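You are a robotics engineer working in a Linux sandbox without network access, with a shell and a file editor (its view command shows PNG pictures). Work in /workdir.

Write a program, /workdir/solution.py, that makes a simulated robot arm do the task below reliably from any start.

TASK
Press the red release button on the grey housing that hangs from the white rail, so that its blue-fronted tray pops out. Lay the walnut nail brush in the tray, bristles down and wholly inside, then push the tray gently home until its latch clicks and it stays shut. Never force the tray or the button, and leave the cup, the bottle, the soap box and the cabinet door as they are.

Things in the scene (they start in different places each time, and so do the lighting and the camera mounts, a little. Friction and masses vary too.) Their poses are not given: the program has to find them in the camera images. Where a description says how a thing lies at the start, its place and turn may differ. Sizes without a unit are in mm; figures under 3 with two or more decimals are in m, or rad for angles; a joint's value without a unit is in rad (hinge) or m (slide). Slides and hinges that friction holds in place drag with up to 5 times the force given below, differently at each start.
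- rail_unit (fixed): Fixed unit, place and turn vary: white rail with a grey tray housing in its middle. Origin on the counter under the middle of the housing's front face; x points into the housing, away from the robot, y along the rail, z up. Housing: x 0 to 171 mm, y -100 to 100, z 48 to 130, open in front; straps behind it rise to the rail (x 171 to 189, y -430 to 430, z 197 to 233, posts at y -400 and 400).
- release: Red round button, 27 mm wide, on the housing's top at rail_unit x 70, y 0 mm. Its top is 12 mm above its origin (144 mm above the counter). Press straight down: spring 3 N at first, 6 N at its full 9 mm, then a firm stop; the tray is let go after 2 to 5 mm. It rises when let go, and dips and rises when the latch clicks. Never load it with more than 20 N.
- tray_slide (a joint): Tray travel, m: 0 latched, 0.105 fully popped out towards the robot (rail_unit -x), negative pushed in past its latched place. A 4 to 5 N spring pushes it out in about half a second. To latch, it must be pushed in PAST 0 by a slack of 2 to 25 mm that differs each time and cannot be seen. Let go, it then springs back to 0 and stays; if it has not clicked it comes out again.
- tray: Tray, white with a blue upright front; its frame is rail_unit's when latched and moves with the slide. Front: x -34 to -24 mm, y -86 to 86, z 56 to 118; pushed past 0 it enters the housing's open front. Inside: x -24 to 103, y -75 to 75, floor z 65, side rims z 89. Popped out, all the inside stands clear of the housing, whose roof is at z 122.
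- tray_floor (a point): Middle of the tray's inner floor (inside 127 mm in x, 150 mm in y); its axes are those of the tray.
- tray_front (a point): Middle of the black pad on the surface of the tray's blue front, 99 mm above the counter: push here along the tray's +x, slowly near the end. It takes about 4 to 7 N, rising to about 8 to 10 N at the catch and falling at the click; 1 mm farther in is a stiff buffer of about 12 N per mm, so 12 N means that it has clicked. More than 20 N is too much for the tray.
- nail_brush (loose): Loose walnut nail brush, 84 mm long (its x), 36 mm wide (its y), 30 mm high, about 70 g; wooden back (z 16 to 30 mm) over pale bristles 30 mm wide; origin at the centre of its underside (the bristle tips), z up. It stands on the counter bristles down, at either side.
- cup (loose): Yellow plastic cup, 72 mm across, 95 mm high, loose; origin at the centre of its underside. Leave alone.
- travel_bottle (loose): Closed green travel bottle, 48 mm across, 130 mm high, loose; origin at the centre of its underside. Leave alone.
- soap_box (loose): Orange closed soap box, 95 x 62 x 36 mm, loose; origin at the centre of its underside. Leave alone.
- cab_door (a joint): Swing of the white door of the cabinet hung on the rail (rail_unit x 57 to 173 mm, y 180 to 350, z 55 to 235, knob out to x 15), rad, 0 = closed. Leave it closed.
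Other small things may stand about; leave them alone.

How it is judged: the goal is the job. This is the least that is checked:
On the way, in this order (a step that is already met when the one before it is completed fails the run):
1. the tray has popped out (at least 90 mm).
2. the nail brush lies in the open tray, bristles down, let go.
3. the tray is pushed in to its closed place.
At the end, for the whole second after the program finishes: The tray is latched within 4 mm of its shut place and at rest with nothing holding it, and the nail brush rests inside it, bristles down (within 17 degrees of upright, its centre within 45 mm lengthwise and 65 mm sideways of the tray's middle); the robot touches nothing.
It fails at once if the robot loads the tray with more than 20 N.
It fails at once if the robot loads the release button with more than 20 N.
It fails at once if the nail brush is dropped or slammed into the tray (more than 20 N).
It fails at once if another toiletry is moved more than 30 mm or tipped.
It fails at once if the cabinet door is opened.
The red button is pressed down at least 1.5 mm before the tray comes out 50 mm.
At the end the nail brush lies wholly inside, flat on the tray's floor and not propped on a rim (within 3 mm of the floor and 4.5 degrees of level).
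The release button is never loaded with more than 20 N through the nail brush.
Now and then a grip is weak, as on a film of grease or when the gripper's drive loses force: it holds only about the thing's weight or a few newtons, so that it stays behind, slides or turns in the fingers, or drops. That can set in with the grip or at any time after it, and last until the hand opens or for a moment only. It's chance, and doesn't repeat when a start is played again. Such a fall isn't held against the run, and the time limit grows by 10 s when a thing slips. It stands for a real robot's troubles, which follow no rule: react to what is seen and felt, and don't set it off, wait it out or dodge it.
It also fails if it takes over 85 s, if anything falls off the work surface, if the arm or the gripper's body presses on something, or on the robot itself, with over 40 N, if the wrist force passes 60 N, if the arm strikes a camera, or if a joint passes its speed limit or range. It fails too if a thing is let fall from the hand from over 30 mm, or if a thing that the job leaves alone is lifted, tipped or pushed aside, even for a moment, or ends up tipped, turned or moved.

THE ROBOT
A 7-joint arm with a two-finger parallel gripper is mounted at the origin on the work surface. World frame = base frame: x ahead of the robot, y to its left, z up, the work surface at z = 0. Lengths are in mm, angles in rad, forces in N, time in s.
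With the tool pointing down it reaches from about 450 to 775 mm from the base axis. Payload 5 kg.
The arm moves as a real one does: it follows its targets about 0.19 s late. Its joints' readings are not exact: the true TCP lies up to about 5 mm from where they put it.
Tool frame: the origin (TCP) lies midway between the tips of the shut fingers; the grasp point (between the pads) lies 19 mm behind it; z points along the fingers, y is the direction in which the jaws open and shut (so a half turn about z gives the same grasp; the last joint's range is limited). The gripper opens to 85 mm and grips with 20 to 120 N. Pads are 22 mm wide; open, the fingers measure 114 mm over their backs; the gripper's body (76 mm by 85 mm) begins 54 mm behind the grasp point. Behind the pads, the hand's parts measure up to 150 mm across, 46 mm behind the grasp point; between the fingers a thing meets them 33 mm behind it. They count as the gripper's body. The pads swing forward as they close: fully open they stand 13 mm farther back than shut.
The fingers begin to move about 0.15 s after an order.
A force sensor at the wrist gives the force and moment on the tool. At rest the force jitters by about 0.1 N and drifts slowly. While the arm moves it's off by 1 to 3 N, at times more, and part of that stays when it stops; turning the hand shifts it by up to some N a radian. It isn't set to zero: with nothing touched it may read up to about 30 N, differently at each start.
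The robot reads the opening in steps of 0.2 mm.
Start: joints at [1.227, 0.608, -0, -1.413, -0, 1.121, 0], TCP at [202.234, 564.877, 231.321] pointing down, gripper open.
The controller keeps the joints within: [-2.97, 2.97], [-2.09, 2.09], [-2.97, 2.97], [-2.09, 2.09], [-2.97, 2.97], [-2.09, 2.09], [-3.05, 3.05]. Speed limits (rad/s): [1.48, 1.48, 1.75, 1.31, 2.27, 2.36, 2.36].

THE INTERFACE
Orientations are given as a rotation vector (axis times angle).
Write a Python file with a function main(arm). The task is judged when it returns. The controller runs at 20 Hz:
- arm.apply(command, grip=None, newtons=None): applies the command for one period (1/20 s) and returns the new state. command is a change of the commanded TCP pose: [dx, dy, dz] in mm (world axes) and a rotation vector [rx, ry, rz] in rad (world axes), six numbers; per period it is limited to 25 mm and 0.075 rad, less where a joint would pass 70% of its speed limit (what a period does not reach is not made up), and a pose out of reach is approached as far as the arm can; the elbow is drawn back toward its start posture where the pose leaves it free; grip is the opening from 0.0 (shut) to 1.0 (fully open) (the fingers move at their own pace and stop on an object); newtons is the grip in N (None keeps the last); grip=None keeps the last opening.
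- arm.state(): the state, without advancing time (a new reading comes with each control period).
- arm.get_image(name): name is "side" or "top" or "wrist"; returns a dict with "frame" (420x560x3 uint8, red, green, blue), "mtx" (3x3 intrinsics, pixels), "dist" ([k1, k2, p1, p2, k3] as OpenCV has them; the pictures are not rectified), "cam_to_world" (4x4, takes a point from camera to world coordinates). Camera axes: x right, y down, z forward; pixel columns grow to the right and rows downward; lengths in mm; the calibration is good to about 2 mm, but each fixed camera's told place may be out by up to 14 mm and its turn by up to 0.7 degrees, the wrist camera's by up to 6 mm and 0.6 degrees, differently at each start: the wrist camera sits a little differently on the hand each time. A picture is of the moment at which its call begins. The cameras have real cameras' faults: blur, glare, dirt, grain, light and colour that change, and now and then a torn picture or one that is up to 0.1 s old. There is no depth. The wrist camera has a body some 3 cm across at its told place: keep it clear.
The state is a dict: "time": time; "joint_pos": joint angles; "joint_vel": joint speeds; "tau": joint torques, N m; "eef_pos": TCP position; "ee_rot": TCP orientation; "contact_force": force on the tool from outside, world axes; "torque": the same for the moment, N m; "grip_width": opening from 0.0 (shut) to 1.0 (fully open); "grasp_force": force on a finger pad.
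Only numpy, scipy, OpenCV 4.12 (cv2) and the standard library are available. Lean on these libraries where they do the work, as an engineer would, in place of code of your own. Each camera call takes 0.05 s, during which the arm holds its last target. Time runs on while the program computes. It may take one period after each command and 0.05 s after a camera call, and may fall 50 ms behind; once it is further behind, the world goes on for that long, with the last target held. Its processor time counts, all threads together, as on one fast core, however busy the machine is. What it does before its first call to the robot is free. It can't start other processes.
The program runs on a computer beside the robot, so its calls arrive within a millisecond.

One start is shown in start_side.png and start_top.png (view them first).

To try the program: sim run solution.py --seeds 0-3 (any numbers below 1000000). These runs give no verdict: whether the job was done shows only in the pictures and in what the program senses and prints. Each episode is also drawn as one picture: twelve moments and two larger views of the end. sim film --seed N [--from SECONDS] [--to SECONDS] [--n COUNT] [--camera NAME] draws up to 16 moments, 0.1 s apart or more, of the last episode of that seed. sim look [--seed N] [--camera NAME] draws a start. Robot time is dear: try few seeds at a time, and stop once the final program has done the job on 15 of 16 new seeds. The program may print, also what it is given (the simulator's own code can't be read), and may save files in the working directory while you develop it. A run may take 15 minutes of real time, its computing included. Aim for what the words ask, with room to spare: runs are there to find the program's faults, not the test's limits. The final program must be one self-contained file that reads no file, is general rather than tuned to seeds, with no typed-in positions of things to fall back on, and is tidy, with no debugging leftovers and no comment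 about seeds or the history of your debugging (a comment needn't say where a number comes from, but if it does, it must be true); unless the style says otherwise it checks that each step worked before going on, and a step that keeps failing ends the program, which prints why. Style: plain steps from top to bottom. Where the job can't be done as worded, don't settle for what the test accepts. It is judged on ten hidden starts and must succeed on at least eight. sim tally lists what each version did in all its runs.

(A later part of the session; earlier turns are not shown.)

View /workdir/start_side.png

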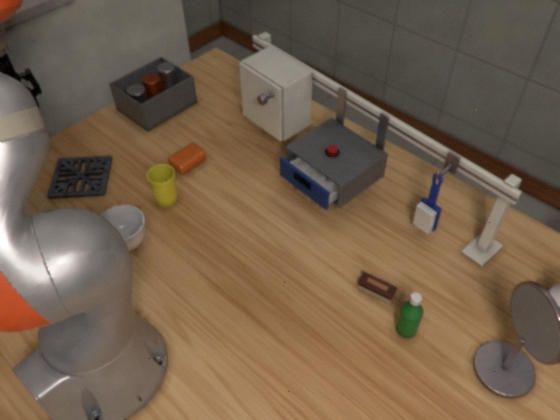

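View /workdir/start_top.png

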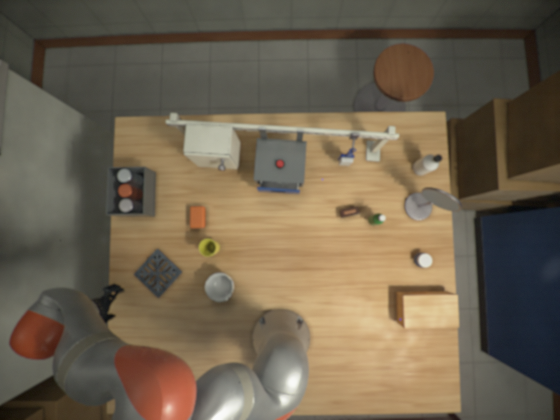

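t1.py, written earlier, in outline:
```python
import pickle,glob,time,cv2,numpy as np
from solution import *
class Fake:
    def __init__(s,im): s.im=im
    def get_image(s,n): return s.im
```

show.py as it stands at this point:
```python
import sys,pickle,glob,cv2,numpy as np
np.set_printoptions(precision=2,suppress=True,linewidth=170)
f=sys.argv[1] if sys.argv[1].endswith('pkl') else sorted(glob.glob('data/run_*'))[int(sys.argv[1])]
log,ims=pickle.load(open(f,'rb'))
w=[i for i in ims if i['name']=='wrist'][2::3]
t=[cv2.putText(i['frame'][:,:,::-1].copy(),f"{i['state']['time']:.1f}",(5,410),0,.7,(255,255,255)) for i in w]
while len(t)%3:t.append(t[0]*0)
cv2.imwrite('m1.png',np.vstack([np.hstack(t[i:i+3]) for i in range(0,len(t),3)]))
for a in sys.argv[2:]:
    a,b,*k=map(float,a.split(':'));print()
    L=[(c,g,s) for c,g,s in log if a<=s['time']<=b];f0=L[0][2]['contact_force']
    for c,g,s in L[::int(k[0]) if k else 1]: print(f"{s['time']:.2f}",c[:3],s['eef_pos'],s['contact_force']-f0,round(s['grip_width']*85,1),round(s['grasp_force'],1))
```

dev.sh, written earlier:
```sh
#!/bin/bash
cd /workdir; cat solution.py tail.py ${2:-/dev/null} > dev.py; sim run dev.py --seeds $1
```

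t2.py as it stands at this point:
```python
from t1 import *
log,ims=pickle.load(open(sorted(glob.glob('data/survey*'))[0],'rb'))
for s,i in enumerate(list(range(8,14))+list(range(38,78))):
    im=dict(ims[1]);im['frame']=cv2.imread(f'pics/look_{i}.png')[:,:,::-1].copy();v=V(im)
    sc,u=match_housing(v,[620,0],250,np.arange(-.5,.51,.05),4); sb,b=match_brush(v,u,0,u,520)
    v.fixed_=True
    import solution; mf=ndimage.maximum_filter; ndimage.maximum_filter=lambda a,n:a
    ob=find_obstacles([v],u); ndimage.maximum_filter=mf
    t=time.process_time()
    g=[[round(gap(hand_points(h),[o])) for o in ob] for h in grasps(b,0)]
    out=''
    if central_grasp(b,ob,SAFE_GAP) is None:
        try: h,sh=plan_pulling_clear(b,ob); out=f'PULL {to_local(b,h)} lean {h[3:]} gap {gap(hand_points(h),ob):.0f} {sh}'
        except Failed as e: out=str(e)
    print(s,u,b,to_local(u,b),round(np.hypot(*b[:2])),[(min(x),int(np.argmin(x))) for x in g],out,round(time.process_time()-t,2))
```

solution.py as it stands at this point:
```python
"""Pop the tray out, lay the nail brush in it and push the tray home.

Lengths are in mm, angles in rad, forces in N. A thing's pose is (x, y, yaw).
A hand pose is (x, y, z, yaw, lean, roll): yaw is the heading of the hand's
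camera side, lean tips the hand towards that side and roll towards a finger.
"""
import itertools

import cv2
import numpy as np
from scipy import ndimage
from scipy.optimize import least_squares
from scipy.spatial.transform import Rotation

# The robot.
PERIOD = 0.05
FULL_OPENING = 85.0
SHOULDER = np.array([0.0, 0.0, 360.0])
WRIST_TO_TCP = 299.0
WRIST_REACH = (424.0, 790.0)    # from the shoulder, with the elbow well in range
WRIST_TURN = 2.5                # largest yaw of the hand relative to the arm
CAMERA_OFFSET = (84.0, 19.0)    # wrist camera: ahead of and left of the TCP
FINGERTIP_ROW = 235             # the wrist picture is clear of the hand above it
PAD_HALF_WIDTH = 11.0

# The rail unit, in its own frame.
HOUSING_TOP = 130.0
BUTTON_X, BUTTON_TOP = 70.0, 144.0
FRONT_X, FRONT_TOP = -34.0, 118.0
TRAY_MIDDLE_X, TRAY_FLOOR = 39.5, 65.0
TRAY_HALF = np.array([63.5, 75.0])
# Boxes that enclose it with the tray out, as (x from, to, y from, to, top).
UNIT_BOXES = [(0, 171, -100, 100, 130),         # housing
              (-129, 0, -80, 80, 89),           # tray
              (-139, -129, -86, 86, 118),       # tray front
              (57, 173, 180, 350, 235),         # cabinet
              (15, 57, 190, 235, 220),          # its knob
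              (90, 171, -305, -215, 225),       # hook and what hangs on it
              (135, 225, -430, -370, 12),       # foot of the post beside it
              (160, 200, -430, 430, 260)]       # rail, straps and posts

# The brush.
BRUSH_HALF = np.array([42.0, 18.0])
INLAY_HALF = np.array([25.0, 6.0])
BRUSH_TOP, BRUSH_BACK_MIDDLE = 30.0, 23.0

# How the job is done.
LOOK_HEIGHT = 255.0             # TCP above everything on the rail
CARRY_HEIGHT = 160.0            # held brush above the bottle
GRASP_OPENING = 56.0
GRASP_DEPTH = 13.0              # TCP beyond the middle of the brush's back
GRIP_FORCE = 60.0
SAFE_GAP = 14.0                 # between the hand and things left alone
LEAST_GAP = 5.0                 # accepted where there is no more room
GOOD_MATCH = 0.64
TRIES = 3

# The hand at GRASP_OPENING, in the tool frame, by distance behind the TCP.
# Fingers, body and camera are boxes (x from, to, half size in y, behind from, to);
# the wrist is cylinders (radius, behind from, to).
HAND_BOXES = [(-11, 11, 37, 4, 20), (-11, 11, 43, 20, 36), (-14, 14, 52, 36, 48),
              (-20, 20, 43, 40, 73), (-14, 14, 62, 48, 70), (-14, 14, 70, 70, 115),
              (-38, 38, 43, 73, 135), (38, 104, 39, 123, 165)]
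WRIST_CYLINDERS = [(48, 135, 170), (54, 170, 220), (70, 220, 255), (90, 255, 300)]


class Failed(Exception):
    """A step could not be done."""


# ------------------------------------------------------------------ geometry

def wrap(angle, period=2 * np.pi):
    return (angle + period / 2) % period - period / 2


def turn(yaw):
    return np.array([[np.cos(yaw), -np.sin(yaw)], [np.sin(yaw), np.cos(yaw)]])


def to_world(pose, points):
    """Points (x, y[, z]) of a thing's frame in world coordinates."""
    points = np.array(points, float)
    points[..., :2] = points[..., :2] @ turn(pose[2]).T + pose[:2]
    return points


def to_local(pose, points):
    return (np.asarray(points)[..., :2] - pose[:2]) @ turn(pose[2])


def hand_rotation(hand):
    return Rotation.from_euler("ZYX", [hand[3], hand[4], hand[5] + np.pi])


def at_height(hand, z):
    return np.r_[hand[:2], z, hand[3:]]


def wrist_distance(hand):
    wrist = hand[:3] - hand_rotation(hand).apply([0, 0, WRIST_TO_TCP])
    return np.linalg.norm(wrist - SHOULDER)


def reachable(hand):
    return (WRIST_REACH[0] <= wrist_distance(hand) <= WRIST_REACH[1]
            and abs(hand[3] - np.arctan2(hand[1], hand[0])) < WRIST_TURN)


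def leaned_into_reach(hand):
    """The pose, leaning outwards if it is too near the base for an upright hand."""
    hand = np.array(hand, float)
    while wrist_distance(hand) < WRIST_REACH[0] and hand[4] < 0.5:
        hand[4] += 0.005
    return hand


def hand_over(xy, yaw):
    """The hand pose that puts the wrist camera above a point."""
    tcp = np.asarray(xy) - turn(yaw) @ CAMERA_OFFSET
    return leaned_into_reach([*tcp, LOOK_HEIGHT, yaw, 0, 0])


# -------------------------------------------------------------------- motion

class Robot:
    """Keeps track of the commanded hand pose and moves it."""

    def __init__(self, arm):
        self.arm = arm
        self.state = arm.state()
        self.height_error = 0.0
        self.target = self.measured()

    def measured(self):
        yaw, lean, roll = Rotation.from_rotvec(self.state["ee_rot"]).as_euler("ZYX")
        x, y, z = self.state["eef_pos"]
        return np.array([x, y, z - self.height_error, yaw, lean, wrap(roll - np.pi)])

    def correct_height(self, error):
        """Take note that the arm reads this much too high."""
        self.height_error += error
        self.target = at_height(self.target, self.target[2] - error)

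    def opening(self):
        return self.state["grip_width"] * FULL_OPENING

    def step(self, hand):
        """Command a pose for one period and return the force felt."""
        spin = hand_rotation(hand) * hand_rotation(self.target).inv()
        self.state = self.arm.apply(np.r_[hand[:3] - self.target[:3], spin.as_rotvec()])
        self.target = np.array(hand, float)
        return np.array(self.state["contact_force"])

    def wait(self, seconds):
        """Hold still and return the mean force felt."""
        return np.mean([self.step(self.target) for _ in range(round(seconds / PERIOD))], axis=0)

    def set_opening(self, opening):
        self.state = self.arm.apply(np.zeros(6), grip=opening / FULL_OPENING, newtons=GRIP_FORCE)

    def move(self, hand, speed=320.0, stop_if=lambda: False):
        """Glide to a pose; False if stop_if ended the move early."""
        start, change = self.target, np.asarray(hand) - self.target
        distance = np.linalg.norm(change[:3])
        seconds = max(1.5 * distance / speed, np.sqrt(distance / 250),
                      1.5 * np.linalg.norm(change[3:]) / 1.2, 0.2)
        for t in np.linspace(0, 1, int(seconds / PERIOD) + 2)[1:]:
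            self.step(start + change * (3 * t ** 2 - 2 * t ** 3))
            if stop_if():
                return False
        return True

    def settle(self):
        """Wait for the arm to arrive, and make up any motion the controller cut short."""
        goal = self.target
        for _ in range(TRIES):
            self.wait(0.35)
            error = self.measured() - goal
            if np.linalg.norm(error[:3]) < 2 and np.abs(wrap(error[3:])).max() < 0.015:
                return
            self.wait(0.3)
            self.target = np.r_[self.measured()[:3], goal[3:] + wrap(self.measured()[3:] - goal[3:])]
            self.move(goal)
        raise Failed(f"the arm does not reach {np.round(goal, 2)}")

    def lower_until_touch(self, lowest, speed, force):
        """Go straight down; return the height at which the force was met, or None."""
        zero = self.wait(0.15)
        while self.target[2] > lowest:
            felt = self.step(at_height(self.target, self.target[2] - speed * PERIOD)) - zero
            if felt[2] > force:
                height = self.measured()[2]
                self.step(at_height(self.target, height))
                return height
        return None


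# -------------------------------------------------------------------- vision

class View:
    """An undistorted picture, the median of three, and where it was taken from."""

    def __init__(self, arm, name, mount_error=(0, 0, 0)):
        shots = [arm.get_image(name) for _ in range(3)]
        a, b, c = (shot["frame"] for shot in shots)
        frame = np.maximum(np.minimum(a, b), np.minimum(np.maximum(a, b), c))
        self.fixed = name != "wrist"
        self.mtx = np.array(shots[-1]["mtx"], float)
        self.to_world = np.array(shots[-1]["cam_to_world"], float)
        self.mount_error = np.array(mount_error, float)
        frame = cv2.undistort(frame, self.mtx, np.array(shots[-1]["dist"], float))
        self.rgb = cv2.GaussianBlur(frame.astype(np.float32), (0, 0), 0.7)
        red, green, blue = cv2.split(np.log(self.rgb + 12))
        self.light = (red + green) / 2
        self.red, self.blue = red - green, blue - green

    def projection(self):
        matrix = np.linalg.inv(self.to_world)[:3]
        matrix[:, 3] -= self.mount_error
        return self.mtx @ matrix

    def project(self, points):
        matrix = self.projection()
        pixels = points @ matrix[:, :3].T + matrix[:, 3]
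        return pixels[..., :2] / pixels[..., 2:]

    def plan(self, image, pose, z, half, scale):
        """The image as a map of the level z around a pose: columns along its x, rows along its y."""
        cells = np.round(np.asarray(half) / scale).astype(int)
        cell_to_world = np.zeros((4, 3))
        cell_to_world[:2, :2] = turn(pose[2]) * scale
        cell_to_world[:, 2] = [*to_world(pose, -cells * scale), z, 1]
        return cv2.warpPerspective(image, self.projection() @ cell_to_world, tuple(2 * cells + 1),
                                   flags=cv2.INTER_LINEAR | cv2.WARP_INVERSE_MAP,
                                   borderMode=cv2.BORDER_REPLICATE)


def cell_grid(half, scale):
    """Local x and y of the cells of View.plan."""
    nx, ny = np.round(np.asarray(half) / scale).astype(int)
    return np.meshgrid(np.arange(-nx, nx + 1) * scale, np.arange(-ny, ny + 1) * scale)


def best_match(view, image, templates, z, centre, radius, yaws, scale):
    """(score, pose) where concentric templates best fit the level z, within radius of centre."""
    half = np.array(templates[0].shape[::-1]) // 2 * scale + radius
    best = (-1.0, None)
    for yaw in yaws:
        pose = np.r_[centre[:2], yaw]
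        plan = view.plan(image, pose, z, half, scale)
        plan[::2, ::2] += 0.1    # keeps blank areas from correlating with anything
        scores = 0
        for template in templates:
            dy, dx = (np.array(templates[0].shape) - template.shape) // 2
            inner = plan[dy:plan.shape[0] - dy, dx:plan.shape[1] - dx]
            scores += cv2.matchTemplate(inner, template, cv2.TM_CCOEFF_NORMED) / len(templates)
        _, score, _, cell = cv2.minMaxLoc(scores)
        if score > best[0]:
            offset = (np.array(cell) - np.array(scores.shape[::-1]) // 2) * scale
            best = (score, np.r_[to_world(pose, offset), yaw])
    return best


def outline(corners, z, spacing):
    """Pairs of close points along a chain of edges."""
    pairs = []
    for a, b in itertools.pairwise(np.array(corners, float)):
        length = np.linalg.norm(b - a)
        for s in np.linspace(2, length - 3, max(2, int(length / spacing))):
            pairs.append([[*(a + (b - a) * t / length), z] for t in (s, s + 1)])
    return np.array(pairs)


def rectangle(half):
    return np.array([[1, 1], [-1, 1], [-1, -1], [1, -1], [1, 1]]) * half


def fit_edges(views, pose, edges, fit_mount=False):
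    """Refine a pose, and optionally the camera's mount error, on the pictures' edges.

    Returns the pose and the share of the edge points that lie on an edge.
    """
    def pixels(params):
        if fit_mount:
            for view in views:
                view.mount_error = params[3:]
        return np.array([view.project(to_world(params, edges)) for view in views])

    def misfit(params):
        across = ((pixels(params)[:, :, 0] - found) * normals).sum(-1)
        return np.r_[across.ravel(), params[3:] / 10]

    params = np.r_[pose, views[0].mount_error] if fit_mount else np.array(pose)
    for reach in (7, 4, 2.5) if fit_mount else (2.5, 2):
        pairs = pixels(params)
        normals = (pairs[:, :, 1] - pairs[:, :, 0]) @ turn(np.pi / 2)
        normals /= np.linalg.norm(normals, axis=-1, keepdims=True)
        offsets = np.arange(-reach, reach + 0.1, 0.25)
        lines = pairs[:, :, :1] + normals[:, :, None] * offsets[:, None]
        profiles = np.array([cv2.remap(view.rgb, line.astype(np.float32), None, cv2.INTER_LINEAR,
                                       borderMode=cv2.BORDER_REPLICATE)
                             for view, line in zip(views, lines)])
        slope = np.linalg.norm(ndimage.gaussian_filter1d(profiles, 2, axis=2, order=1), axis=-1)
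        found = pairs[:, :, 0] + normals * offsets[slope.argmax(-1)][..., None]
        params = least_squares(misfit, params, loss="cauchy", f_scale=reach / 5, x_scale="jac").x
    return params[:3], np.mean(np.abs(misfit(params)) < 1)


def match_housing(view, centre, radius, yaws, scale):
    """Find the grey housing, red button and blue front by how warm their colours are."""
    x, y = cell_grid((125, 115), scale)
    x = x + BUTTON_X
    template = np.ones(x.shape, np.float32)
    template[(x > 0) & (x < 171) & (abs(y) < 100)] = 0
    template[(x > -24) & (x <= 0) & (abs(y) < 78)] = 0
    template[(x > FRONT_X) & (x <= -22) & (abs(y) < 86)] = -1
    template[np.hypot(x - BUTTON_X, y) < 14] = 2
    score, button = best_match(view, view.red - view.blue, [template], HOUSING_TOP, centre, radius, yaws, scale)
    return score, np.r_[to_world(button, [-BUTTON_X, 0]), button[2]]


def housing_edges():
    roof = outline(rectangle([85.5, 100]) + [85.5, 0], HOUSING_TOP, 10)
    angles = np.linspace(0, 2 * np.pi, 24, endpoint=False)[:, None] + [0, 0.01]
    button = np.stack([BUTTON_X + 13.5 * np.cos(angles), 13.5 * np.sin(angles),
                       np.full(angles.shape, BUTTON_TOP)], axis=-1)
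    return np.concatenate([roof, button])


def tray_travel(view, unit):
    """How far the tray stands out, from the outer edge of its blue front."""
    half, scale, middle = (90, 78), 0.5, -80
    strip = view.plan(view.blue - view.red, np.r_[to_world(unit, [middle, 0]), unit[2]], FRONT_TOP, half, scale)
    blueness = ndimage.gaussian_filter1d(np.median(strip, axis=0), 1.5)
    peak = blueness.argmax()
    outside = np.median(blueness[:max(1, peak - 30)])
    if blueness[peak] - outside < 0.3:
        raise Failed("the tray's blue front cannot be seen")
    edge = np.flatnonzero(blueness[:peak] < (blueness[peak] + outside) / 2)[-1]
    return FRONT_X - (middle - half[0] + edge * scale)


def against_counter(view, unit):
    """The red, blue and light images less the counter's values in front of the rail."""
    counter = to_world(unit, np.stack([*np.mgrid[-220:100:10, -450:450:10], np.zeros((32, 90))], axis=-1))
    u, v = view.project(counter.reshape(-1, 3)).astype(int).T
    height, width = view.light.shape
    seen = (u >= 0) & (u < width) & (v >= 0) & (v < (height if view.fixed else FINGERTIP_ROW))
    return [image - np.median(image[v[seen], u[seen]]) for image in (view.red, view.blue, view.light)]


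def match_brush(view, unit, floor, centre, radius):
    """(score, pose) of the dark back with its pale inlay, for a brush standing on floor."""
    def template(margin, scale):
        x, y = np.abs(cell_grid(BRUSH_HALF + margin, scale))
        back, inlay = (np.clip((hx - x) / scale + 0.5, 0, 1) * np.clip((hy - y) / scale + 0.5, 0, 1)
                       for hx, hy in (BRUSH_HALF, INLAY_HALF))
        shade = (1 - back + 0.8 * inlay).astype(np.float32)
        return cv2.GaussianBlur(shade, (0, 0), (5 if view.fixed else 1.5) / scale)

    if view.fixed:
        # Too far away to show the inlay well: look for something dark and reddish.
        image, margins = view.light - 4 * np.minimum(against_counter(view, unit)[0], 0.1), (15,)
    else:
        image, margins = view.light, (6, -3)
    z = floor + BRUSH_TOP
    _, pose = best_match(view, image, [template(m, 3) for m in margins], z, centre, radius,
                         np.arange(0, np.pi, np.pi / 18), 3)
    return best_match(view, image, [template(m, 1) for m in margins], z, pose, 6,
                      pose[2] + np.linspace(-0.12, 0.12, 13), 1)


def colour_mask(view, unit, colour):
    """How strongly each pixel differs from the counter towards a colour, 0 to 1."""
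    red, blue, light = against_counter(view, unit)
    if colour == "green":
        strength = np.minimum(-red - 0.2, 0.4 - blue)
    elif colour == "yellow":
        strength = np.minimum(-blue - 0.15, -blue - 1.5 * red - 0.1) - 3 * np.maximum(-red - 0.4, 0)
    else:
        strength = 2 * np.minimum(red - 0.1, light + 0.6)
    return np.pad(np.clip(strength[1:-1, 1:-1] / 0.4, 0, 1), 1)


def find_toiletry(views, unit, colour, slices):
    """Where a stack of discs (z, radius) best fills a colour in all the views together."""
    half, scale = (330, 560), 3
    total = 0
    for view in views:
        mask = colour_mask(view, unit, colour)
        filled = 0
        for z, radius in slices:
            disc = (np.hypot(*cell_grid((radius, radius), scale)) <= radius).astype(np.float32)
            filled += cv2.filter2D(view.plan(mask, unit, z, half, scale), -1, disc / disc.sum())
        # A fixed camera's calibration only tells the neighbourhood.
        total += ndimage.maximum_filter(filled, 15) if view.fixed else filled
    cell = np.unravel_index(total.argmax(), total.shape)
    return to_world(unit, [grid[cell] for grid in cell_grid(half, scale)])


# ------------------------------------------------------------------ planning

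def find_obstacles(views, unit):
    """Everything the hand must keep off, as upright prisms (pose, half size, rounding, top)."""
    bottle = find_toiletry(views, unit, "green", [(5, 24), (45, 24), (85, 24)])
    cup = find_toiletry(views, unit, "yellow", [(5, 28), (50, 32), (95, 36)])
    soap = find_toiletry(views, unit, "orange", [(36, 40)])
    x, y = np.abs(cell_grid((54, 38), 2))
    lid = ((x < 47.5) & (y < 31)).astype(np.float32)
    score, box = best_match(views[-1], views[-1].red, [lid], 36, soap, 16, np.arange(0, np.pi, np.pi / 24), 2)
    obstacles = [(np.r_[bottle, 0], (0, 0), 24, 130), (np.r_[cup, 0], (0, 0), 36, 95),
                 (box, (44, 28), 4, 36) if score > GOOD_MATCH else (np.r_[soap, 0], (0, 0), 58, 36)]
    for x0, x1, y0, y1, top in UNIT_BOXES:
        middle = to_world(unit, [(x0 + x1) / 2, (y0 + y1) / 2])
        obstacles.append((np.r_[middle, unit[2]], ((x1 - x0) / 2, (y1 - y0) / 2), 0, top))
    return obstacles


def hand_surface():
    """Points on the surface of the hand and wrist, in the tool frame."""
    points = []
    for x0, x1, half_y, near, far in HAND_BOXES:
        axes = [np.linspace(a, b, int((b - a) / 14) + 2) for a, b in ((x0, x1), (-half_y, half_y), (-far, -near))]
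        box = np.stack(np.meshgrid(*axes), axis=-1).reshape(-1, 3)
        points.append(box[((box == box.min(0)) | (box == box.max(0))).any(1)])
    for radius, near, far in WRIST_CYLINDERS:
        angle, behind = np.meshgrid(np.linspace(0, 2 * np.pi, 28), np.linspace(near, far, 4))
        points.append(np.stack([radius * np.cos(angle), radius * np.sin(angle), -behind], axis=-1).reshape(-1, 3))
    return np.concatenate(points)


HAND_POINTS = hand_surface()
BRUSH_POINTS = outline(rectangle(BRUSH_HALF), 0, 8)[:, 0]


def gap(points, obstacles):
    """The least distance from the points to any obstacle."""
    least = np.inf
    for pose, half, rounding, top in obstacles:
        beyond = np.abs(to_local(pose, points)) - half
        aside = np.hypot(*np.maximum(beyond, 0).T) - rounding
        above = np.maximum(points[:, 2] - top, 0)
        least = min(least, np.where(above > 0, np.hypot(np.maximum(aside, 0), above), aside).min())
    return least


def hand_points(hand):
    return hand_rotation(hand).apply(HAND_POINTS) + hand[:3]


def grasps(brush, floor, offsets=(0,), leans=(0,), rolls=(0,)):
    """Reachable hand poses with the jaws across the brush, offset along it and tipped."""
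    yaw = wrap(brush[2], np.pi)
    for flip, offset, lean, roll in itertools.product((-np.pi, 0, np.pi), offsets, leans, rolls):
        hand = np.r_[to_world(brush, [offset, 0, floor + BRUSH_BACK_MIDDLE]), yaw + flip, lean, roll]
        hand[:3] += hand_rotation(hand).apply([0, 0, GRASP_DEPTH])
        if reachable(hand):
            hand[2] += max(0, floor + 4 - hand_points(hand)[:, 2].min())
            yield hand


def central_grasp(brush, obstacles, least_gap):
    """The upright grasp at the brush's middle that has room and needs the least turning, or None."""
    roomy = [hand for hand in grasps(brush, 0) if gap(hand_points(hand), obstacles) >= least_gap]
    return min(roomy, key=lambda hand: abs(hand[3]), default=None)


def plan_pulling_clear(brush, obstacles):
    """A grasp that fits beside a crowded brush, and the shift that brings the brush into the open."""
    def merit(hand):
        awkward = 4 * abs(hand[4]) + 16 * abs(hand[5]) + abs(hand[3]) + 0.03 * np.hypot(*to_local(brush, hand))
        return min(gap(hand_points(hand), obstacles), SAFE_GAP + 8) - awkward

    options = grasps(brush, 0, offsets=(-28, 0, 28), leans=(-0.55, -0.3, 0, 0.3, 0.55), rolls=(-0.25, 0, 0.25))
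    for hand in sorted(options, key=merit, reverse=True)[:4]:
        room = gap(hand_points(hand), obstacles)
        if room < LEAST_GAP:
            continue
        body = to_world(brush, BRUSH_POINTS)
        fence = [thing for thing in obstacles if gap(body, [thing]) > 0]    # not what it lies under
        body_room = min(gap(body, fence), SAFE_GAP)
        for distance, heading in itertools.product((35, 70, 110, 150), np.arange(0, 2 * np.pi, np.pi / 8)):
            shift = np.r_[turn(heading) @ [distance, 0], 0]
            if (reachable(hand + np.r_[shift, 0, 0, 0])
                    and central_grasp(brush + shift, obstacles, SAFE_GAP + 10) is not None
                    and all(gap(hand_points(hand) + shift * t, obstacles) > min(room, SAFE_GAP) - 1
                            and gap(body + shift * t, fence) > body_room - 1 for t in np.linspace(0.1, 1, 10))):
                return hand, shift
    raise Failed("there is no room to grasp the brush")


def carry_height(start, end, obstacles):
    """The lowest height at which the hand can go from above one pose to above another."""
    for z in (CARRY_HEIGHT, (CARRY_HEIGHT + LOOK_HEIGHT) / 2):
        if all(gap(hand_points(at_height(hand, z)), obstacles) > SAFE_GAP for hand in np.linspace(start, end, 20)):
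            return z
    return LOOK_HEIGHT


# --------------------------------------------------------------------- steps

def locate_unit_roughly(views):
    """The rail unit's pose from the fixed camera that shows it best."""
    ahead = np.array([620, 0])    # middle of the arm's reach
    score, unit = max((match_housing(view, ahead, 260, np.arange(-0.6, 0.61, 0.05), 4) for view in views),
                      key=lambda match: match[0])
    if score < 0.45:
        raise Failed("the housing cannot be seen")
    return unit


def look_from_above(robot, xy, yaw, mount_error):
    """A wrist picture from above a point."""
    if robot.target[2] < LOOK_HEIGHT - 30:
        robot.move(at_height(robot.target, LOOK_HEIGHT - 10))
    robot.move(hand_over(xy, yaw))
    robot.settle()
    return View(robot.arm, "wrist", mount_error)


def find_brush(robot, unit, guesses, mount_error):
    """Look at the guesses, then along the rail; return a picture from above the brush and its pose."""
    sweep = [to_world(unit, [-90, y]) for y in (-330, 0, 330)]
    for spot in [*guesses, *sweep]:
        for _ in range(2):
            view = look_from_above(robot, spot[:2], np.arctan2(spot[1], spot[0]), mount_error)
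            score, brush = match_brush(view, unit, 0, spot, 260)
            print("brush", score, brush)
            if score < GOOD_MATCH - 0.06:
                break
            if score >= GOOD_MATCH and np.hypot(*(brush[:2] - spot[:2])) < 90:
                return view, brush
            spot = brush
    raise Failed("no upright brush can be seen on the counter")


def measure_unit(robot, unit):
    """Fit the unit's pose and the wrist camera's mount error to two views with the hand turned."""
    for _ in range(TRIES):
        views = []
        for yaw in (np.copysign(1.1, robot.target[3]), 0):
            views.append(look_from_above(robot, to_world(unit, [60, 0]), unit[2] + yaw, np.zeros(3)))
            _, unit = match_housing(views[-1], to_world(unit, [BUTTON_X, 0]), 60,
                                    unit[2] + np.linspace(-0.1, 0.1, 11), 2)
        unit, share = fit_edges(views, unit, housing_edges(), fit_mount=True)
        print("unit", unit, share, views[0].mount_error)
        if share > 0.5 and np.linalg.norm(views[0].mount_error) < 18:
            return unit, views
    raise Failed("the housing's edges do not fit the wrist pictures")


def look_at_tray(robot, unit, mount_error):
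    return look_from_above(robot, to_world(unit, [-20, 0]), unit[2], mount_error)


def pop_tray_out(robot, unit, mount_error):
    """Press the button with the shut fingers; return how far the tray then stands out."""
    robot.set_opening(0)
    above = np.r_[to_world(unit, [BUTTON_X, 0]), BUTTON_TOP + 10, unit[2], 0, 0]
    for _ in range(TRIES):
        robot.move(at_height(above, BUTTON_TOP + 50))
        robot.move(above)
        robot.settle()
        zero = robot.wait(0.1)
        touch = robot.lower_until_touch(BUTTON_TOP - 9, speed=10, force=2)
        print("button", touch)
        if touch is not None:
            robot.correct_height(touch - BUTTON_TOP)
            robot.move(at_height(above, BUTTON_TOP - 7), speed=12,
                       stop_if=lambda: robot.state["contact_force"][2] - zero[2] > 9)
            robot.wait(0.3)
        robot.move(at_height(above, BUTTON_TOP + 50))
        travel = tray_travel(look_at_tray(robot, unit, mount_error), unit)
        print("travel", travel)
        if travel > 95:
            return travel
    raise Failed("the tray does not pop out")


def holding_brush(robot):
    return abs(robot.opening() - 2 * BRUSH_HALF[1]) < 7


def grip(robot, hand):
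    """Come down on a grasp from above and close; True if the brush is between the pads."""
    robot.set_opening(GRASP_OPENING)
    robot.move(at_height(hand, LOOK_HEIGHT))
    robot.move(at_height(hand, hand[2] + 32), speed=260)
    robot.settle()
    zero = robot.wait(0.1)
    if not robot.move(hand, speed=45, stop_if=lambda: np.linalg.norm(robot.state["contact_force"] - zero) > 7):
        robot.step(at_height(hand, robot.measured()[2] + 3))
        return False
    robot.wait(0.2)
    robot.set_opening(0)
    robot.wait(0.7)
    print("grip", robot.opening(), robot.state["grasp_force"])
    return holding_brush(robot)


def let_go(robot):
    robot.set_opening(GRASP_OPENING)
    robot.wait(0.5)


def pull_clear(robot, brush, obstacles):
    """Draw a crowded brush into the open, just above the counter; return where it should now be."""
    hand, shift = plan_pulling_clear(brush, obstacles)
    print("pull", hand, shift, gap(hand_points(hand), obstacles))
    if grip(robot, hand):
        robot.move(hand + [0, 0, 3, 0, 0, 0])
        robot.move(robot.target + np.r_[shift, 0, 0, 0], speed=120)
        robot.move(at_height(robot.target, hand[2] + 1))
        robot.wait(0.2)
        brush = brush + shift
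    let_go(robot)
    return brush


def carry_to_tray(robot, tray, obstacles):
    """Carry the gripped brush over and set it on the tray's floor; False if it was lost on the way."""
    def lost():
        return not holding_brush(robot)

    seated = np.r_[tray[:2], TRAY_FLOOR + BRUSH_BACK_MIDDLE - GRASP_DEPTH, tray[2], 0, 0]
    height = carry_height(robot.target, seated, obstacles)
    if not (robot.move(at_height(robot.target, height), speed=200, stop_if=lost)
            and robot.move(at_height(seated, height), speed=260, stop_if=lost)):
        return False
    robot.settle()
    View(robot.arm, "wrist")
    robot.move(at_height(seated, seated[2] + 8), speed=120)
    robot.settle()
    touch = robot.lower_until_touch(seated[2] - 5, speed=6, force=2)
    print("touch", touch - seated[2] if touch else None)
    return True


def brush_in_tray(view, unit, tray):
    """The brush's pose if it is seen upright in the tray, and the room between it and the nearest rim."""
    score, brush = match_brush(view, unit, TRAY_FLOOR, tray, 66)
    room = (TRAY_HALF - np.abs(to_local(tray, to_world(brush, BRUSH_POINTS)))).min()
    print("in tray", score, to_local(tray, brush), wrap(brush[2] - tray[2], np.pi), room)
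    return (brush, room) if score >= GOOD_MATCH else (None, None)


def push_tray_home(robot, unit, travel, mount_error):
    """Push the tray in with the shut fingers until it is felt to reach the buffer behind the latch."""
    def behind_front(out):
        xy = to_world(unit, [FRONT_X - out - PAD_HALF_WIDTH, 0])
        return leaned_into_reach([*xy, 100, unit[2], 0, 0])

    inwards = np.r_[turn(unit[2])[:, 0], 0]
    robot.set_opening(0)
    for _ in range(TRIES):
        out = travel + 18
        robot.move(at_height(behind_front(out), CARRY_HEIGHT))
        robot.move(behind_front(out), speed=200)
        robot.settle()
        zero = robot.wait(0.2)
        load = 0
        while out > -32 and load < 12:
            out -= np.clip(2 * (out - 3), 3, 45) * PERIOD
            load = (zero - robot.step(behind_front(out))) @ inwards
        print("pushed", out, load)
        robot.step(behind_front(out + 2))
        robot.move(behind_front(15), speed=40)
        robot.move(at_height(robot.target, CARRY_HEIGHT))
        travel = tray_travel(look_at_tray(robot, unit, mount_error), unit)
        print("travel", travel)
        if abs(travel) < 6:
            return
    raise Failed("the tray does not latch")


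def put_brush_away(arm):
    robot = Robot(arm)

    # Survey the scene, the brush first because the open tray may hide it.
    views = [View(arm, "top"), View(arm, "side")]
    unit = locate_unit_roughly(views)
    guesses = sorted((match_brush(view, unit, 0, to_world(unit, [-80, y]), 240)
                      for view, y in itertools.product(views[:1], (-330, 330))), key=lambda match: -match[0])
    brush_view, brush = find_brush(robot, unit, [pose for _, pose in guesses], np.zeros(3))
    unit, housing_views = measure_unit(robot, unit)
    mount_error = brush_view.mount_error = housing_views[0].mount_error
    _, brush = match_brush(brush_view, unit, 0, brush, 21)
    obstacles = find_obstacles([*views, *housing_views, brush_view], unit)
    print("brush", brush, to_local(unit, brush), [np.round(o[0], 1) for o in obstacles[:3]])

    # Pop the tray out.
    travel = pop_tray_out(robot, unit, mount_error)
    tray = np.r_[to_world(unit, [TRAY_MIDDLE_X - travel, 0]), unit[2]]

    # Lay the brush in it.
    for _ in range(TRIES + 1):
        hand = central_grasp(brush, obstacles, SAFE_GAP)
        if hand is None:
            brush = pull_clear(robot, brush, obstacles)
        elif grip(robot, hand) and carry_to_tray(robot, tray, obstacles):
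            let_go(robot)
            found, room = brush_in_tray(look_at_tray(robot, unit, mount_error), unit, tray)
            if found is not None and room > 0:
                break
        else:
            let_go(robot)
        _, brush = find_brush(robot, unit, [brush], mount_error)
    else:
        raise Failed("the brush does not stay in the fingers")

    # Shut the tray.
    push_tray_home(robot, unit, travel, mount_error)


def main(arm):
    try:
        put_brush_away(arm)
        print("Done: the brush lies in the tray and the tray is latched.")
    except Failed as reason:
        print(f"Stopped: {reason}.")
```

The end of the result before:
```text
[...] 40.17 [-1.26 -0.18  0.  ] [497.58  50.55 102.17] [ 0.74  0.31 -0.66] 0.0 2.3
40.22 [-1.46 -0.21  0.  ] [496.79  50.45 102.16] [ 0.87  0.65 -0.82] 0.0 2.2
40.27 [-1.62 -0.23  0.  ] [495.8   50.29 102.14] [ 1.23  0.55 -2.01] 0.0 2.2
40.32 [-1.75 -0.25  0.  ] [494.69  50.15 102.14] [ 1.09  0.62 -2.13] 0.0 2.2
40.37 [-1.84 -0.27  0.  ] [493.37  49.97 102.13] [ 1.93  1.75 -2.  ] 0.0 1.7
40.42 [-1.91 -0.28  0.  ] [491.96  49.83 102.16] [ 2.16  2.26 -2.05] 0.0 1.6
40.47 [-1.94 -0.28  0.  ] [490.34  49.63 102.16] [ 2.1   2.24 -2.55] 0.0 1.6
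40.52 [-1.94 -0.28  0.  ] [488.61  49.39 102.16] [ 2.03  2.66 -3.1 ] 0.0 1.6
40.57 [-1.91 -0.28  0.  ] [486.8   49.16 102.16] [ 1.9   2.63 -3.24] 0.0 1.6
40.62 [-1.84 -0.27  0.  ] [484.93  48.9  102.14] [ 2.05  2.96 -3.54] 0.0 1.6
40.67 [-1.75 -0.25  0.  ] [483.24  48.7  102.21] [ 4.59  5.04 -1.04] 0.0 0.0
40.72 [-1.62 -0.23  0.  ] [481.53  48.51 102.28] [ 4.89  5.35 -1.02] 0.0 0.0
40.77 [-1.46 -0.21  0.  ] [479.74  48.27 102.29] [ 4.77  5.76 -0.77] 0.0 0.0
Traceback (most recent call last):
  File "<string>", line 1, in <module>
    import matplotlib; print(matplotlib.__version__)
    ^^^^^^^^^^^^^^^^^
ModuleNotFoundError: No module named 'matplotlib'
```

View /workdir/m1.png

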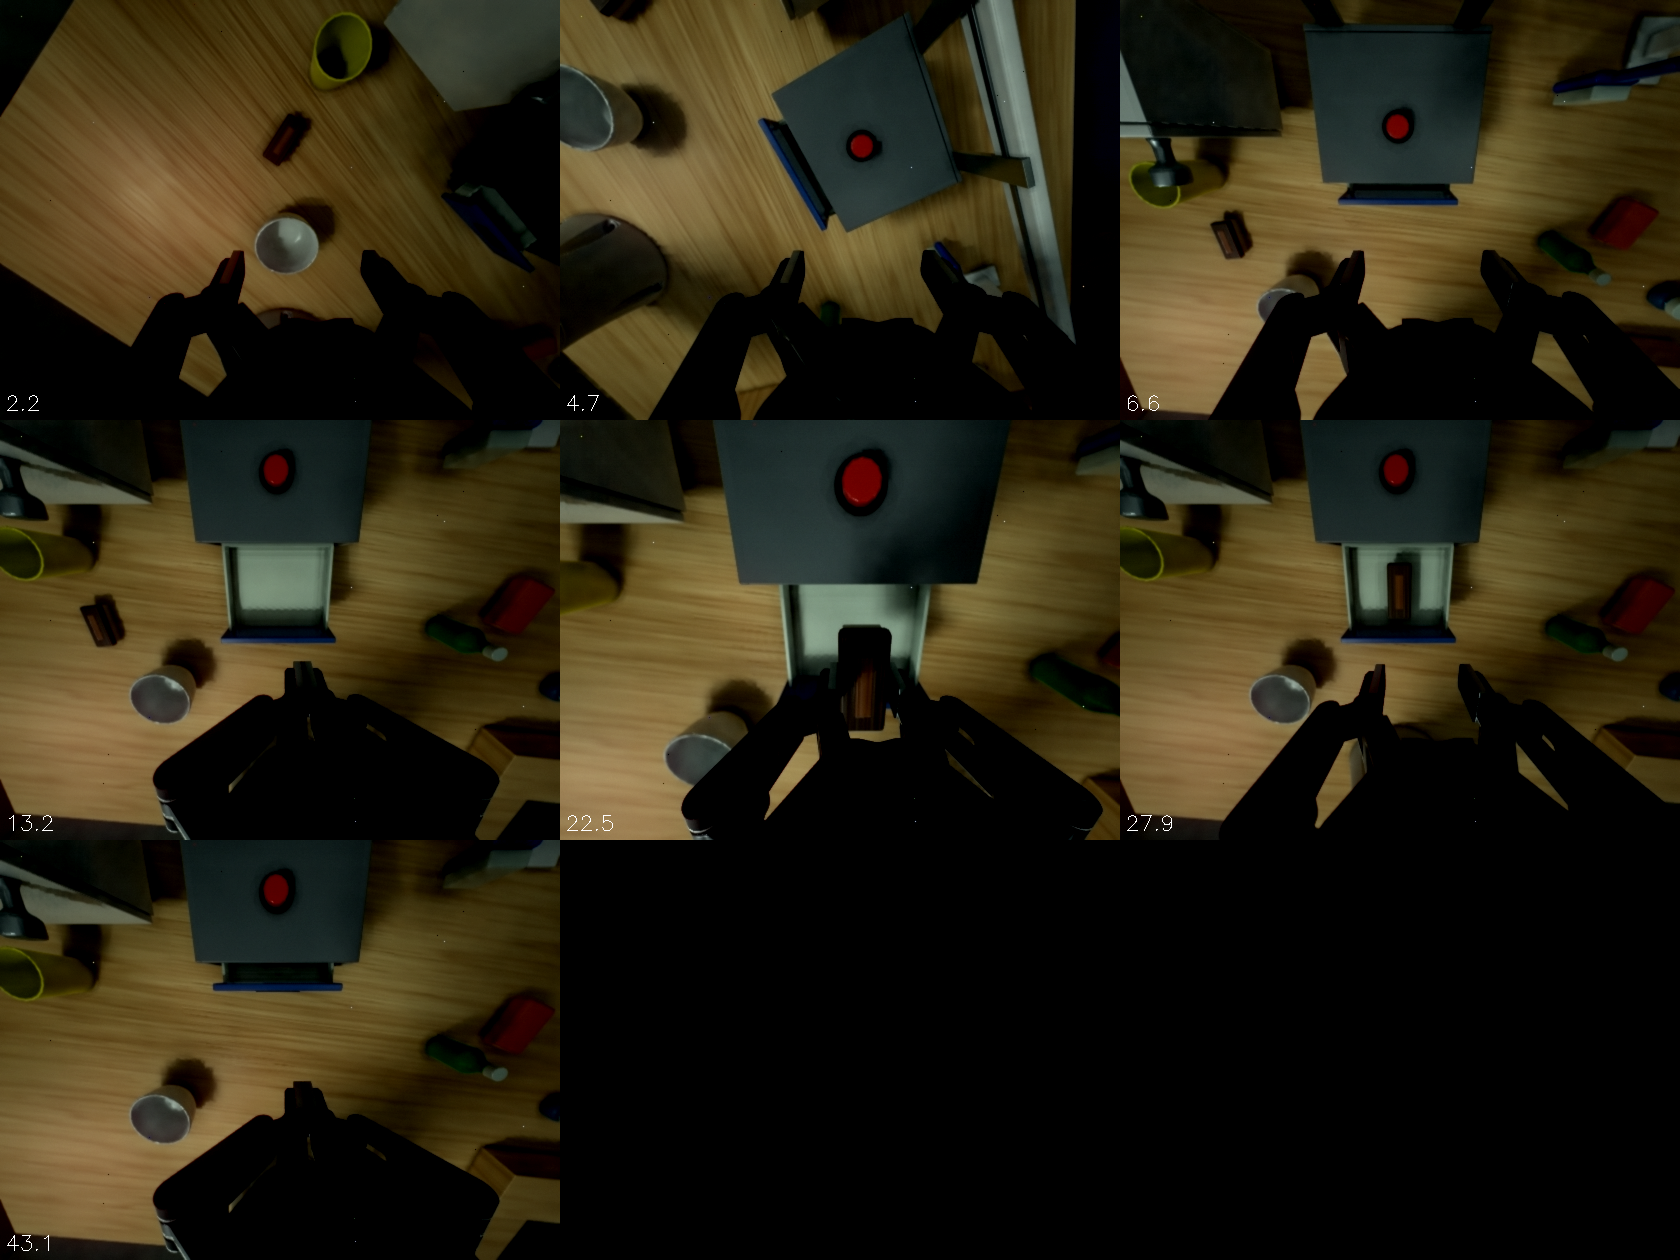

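```bash
cd /workdir; python3 - <<'E'
from t1 import *
log,ims=pickle.load(open(sorted(glob.glob('data/survey*'))[0],'rb'))
s,t=V(ims[0]),V(ims[1])
cv2.imwrite('m1.png',np.hstack([cv2.resize(ims[0]['frame'][270:420,440:560,::-1],None,fx=5,fy=5),cv2.resize(ims[1]['frame'][165:240,395:480,::-1],None,fx=10,fy=10)]))
def tri(a,b):
    r=least_squares(lambda p:np.r_[s.project(p)-a,t.project(p)-b],[500,-500,100.]);return r.x,r.fun
print(tri([502,383],[428,202]),tri([535,338],[449,196]))
E
python3 - <<'E'
s=open('/workdir/solution.py').read()
def rep(a,b,n=1):
    global s
    assert a in s,a
    s=s.replace(a,b)
rep('''def leaned_into_reach''','''def between(start, end, t):
    """The hand pose a share t of the way along an arc around the base."""
    hand = start + (end - start) * t
    a, b = complex(*start[:2]), complex(*end[:2])
    point = a * (b / a) ** t
    hand[:2] = point.real, point.imag
    return hand


def leaned_into_reach''')
rep('''        start, change = self.target, np.asarray(hand) - self.target
''','''        start, change = self.target, hand - self.target
''')
rep("self.step(start + change * (3 * t ** 2 - 2 * t ** 3))","self.step(between(start, hand, 3 * t ** 2 - 2 * t ** 3))")
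rep('''                self.step(at_height(self.target, height))
                return height''','''                self.step(at_height(self.target, height + 1))
                self.step(at_height(self.target, height + 0.2))
                return height''')
rep('''        if all(gap(hand_points(at_height(hand, z)), obstacles) > SAFE_GAP for hand in np.linspace(start, end, 20)):
''','''        way = [at_height(between(start, end, t), z) for t in np.linspace(0, 1, 20)]
        if all(gap(hand_points(hand), obstacles) > SAFE_GAP for hand in way):
''')
rep("        if reachable(hand):\n","        if reachable(hand) and reachable(at_height(hand, LOOK_HEIGHT)):\n")
rep('''    if robot.target[2] < LOOK_HEIGHT - 30:
        robot.move(at_height(robot.target, LOOK_HEIGHT - 10))
''','''    if robot.target[2] < LOOK_HEIGHT - 1:
        robot.move(at_height(robot.target, LOOK_HEIGHT))
''')
rep("GRIP_FORCE = 60.0","GRIP_FORCE = 40.0")
rep('''def colour_mask''','''def inlay_ends(view, hand):
    """Where the two ends of the held brush's inlay appear, along the hand."""
    z = hand[2] + GRASP_DEPTH + BRUSH_TOP - BRUSH_BACK_MIDDLE
    strip = view.plan(view.light, hand[[0, 1, 3]], z, (40, 3), 0.25).mean(axis=0)
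    slope = ndimage.gaussian_filter1d(strip, 4, order=1)
    near, far = np.array_split(slope, 2)
    return np.array([near.argmax(), len(near) + far.argmin()]) * 0.25 - 40


def colour_mask''')
a=s.index('def carry_to_tray');b=s.index('def brush_in_tray')
s=s[:a]+'''def carry_to_tray(robot, tray, obstacles, mount_error):
    """Carry the gripped brush over and set it on the tray's floor; False if it was lost on the way."""
    def lost():
        return not holding_brush(robot)

    def seen_in_hand():
        return inlay_ends(View(robot.arm, "wrist", mount_error), robot.measured())

    as_gripped = seen_in_hand()
    seated = np.r_[tray[:2], TRAY_FLOOR + BRUSH_BACK_MIDDLE - GRASP_DEPTH, tray[2], 0, 0]
    height = carry_height(robot.target, seated, obstacles)
    if not (robot.move(at_height(robot.target, height), speed=200, stop_if=lost)
            and robot.move(at_height(seated, height), speed=260, stop_if=lost)):
        return False
    robot.move(at_height(seated, seated[2] + 45))
    robot.settle()
    if lost():
        return False

    # The floor is stiff, so the last stretch is a creep. A brush that has slid or
    # turned in the fingers may meet the floor early and gets a longer one.
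    now = seen_in_hand()
    print("in hand", as_gripped, now, robot.opening(), robot.state["grasp_force"])
    if np.abs(now - as_gripped).max() < 1.3:
        robot.move(at_height(seated, seated[2] + 3.5), speed=90)
        robot.settle()
        touch = None
    else:
        print("The brush has shifted in the fingers.")
        touch = robot.lower_until_touch(seated[2] + 19, speed=12, force=4)
    if touch is None:
        touch = robot.lower_until_touch(seated[2] - 4, speed=2, force=2)
    print("touch", touch - seated[2] if touch else None)
    return True


'''+s[b:]
rep("carry_to_tray(robot, tray, obstacles):","carry_to_tray(robot, tray, obstacles, mount_error):")
rep("return (brush, room) if score >= GOOD_MATCH else","return (brush, room) if score >= 0.5 else")
a=s.index('def push_tray_home');b=s.index('def put_brush_away')
s=s[:a]+'''def push_tray_home(robot, unit, travel, mount_error):
    """Push the tray in with the shut fingers until it meets the buffer behind the latch."""
    def behind_front(out, give=(0, 0)):
        tcp = to_world(unit, [FRONT_X - out - PAD_HALF_WIDTH, give[0], PAD_HEIGHT + 1 + give[1]])
        return leaned_into_reach([*tcp, unit[2], 0, 0])

    to_unit = Rotation.from_euler("z", -unit[2])
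    robot.set_opening(0)
    for attempt in range(TRIES):
        out = travel + 18
        robot.move(at_height(behind_front(out), CARRY_HEIGHT))
        robot.move(behind_front(out), speed=200)
        robot.settle()
        zero = robot.wait(0.2)
        give, loads = np.zeros(2), []
        while out > -33:
            out -= np.clip(2.5 * (out - 3), 3, 45) * PERIOD
            felt = to_unit.apply(robot.step(behind_front(out, give)) - zero)
            # Yield sideways and upwards, so that friction adds no load.
            give = np.clip(give + 0.005 * felt[1:], -3, 3)
            # The catch raises the load gently, the buffer steeply.
            loads.append(-felt[0])
            if loads[-1] > 14 or (out < 2 and loads[-1] - min(loads[-10:]) > 5 + attempt):
                break
        print("pushed", out, loads[-1], give, felt)
        robot.step(behind_front(out + 2, give))
        robot.move(behind_front(max(out, 0) + 15), speed=40)
        travel = tray_travel(look_at_tray(robot, unit, mount_error), unit)
        print("travel", travel)
        if abs(travel) < 4:
            return
    raise Failed("the tray does not latch")


'''+s[b:]
rep("FRONT_X, FRONT_TOP = -34.0, 118.0","FRONT_X, FRONT_TOP, PAD_HEIGHT = -34.0, 118.0, 99.0")
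open('/workdir/solution.py','w').write(s)
E
./dev.sh 2; python3 show.py -1
```

View /workdir/m1.png

```text
(array([ 567.13, -595.99,   12.42]), array([-0.1 ,  0.02,  0.14, -0.13])) (array([ 571.43, -594.23,  191.76]), array([-1.33,  0.37,  1.9 , -1.76]))
seed 2: ran (67.75 s, 0.45 s of it while the program computed)
  peaks (forces smoothed over 0.04 s; joint_speed as a share of its limit): {'wrist_N': 12.36, 'joint_speed': 0.69}
  printed:
    [5.5] brush 0.75 [ 459.6  -367.18   -0.04]
    [10.2] unit [526.46  61.15  -0.12] 0.85 [-1.43 -4.21 -0.35]
    [10.5] brush [ 464.63 -369.26   -0.04] [  -9.82 -434.72] [array([ 472. , -439.9,    0. ]), array([371.2, 527.1,   0. ]), array([453.7, 284.5,   0. ])]
    [13.4] button 145.85
    [17.8] travel 104.5
    [17.9] pull [ 443.45 -368.41   11.92   -0.04   -0.55    0.  ] [-70.   0.   0.] 17.15
    [23.7] grip 35.63 6.16
    [29.5] brush 0.81 [ 395.71 -370.3    -0.04]
    [36.4] grip 34.92 40.75
    [42.5] in hand [-27.75  24.  ] [-27.25  24.25] 35.1 33.49
    [45.9] touch -0.31
    [48.2] in tray 0.87 [-0.13 -1.  ] -0.01 21.15
    [63.1] pushed -25.29 11.4 [-0.88 -0.05] [-11.4    0.01   4.37]
    [66.4] travel 0.0
    [66.4] Done: the brush lies in the tray and the tray is latched.
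    data/run_1799220784.44.pkl
seed 2 drawn, picture: /workdir/pics/film_7_2.png
1 run
```

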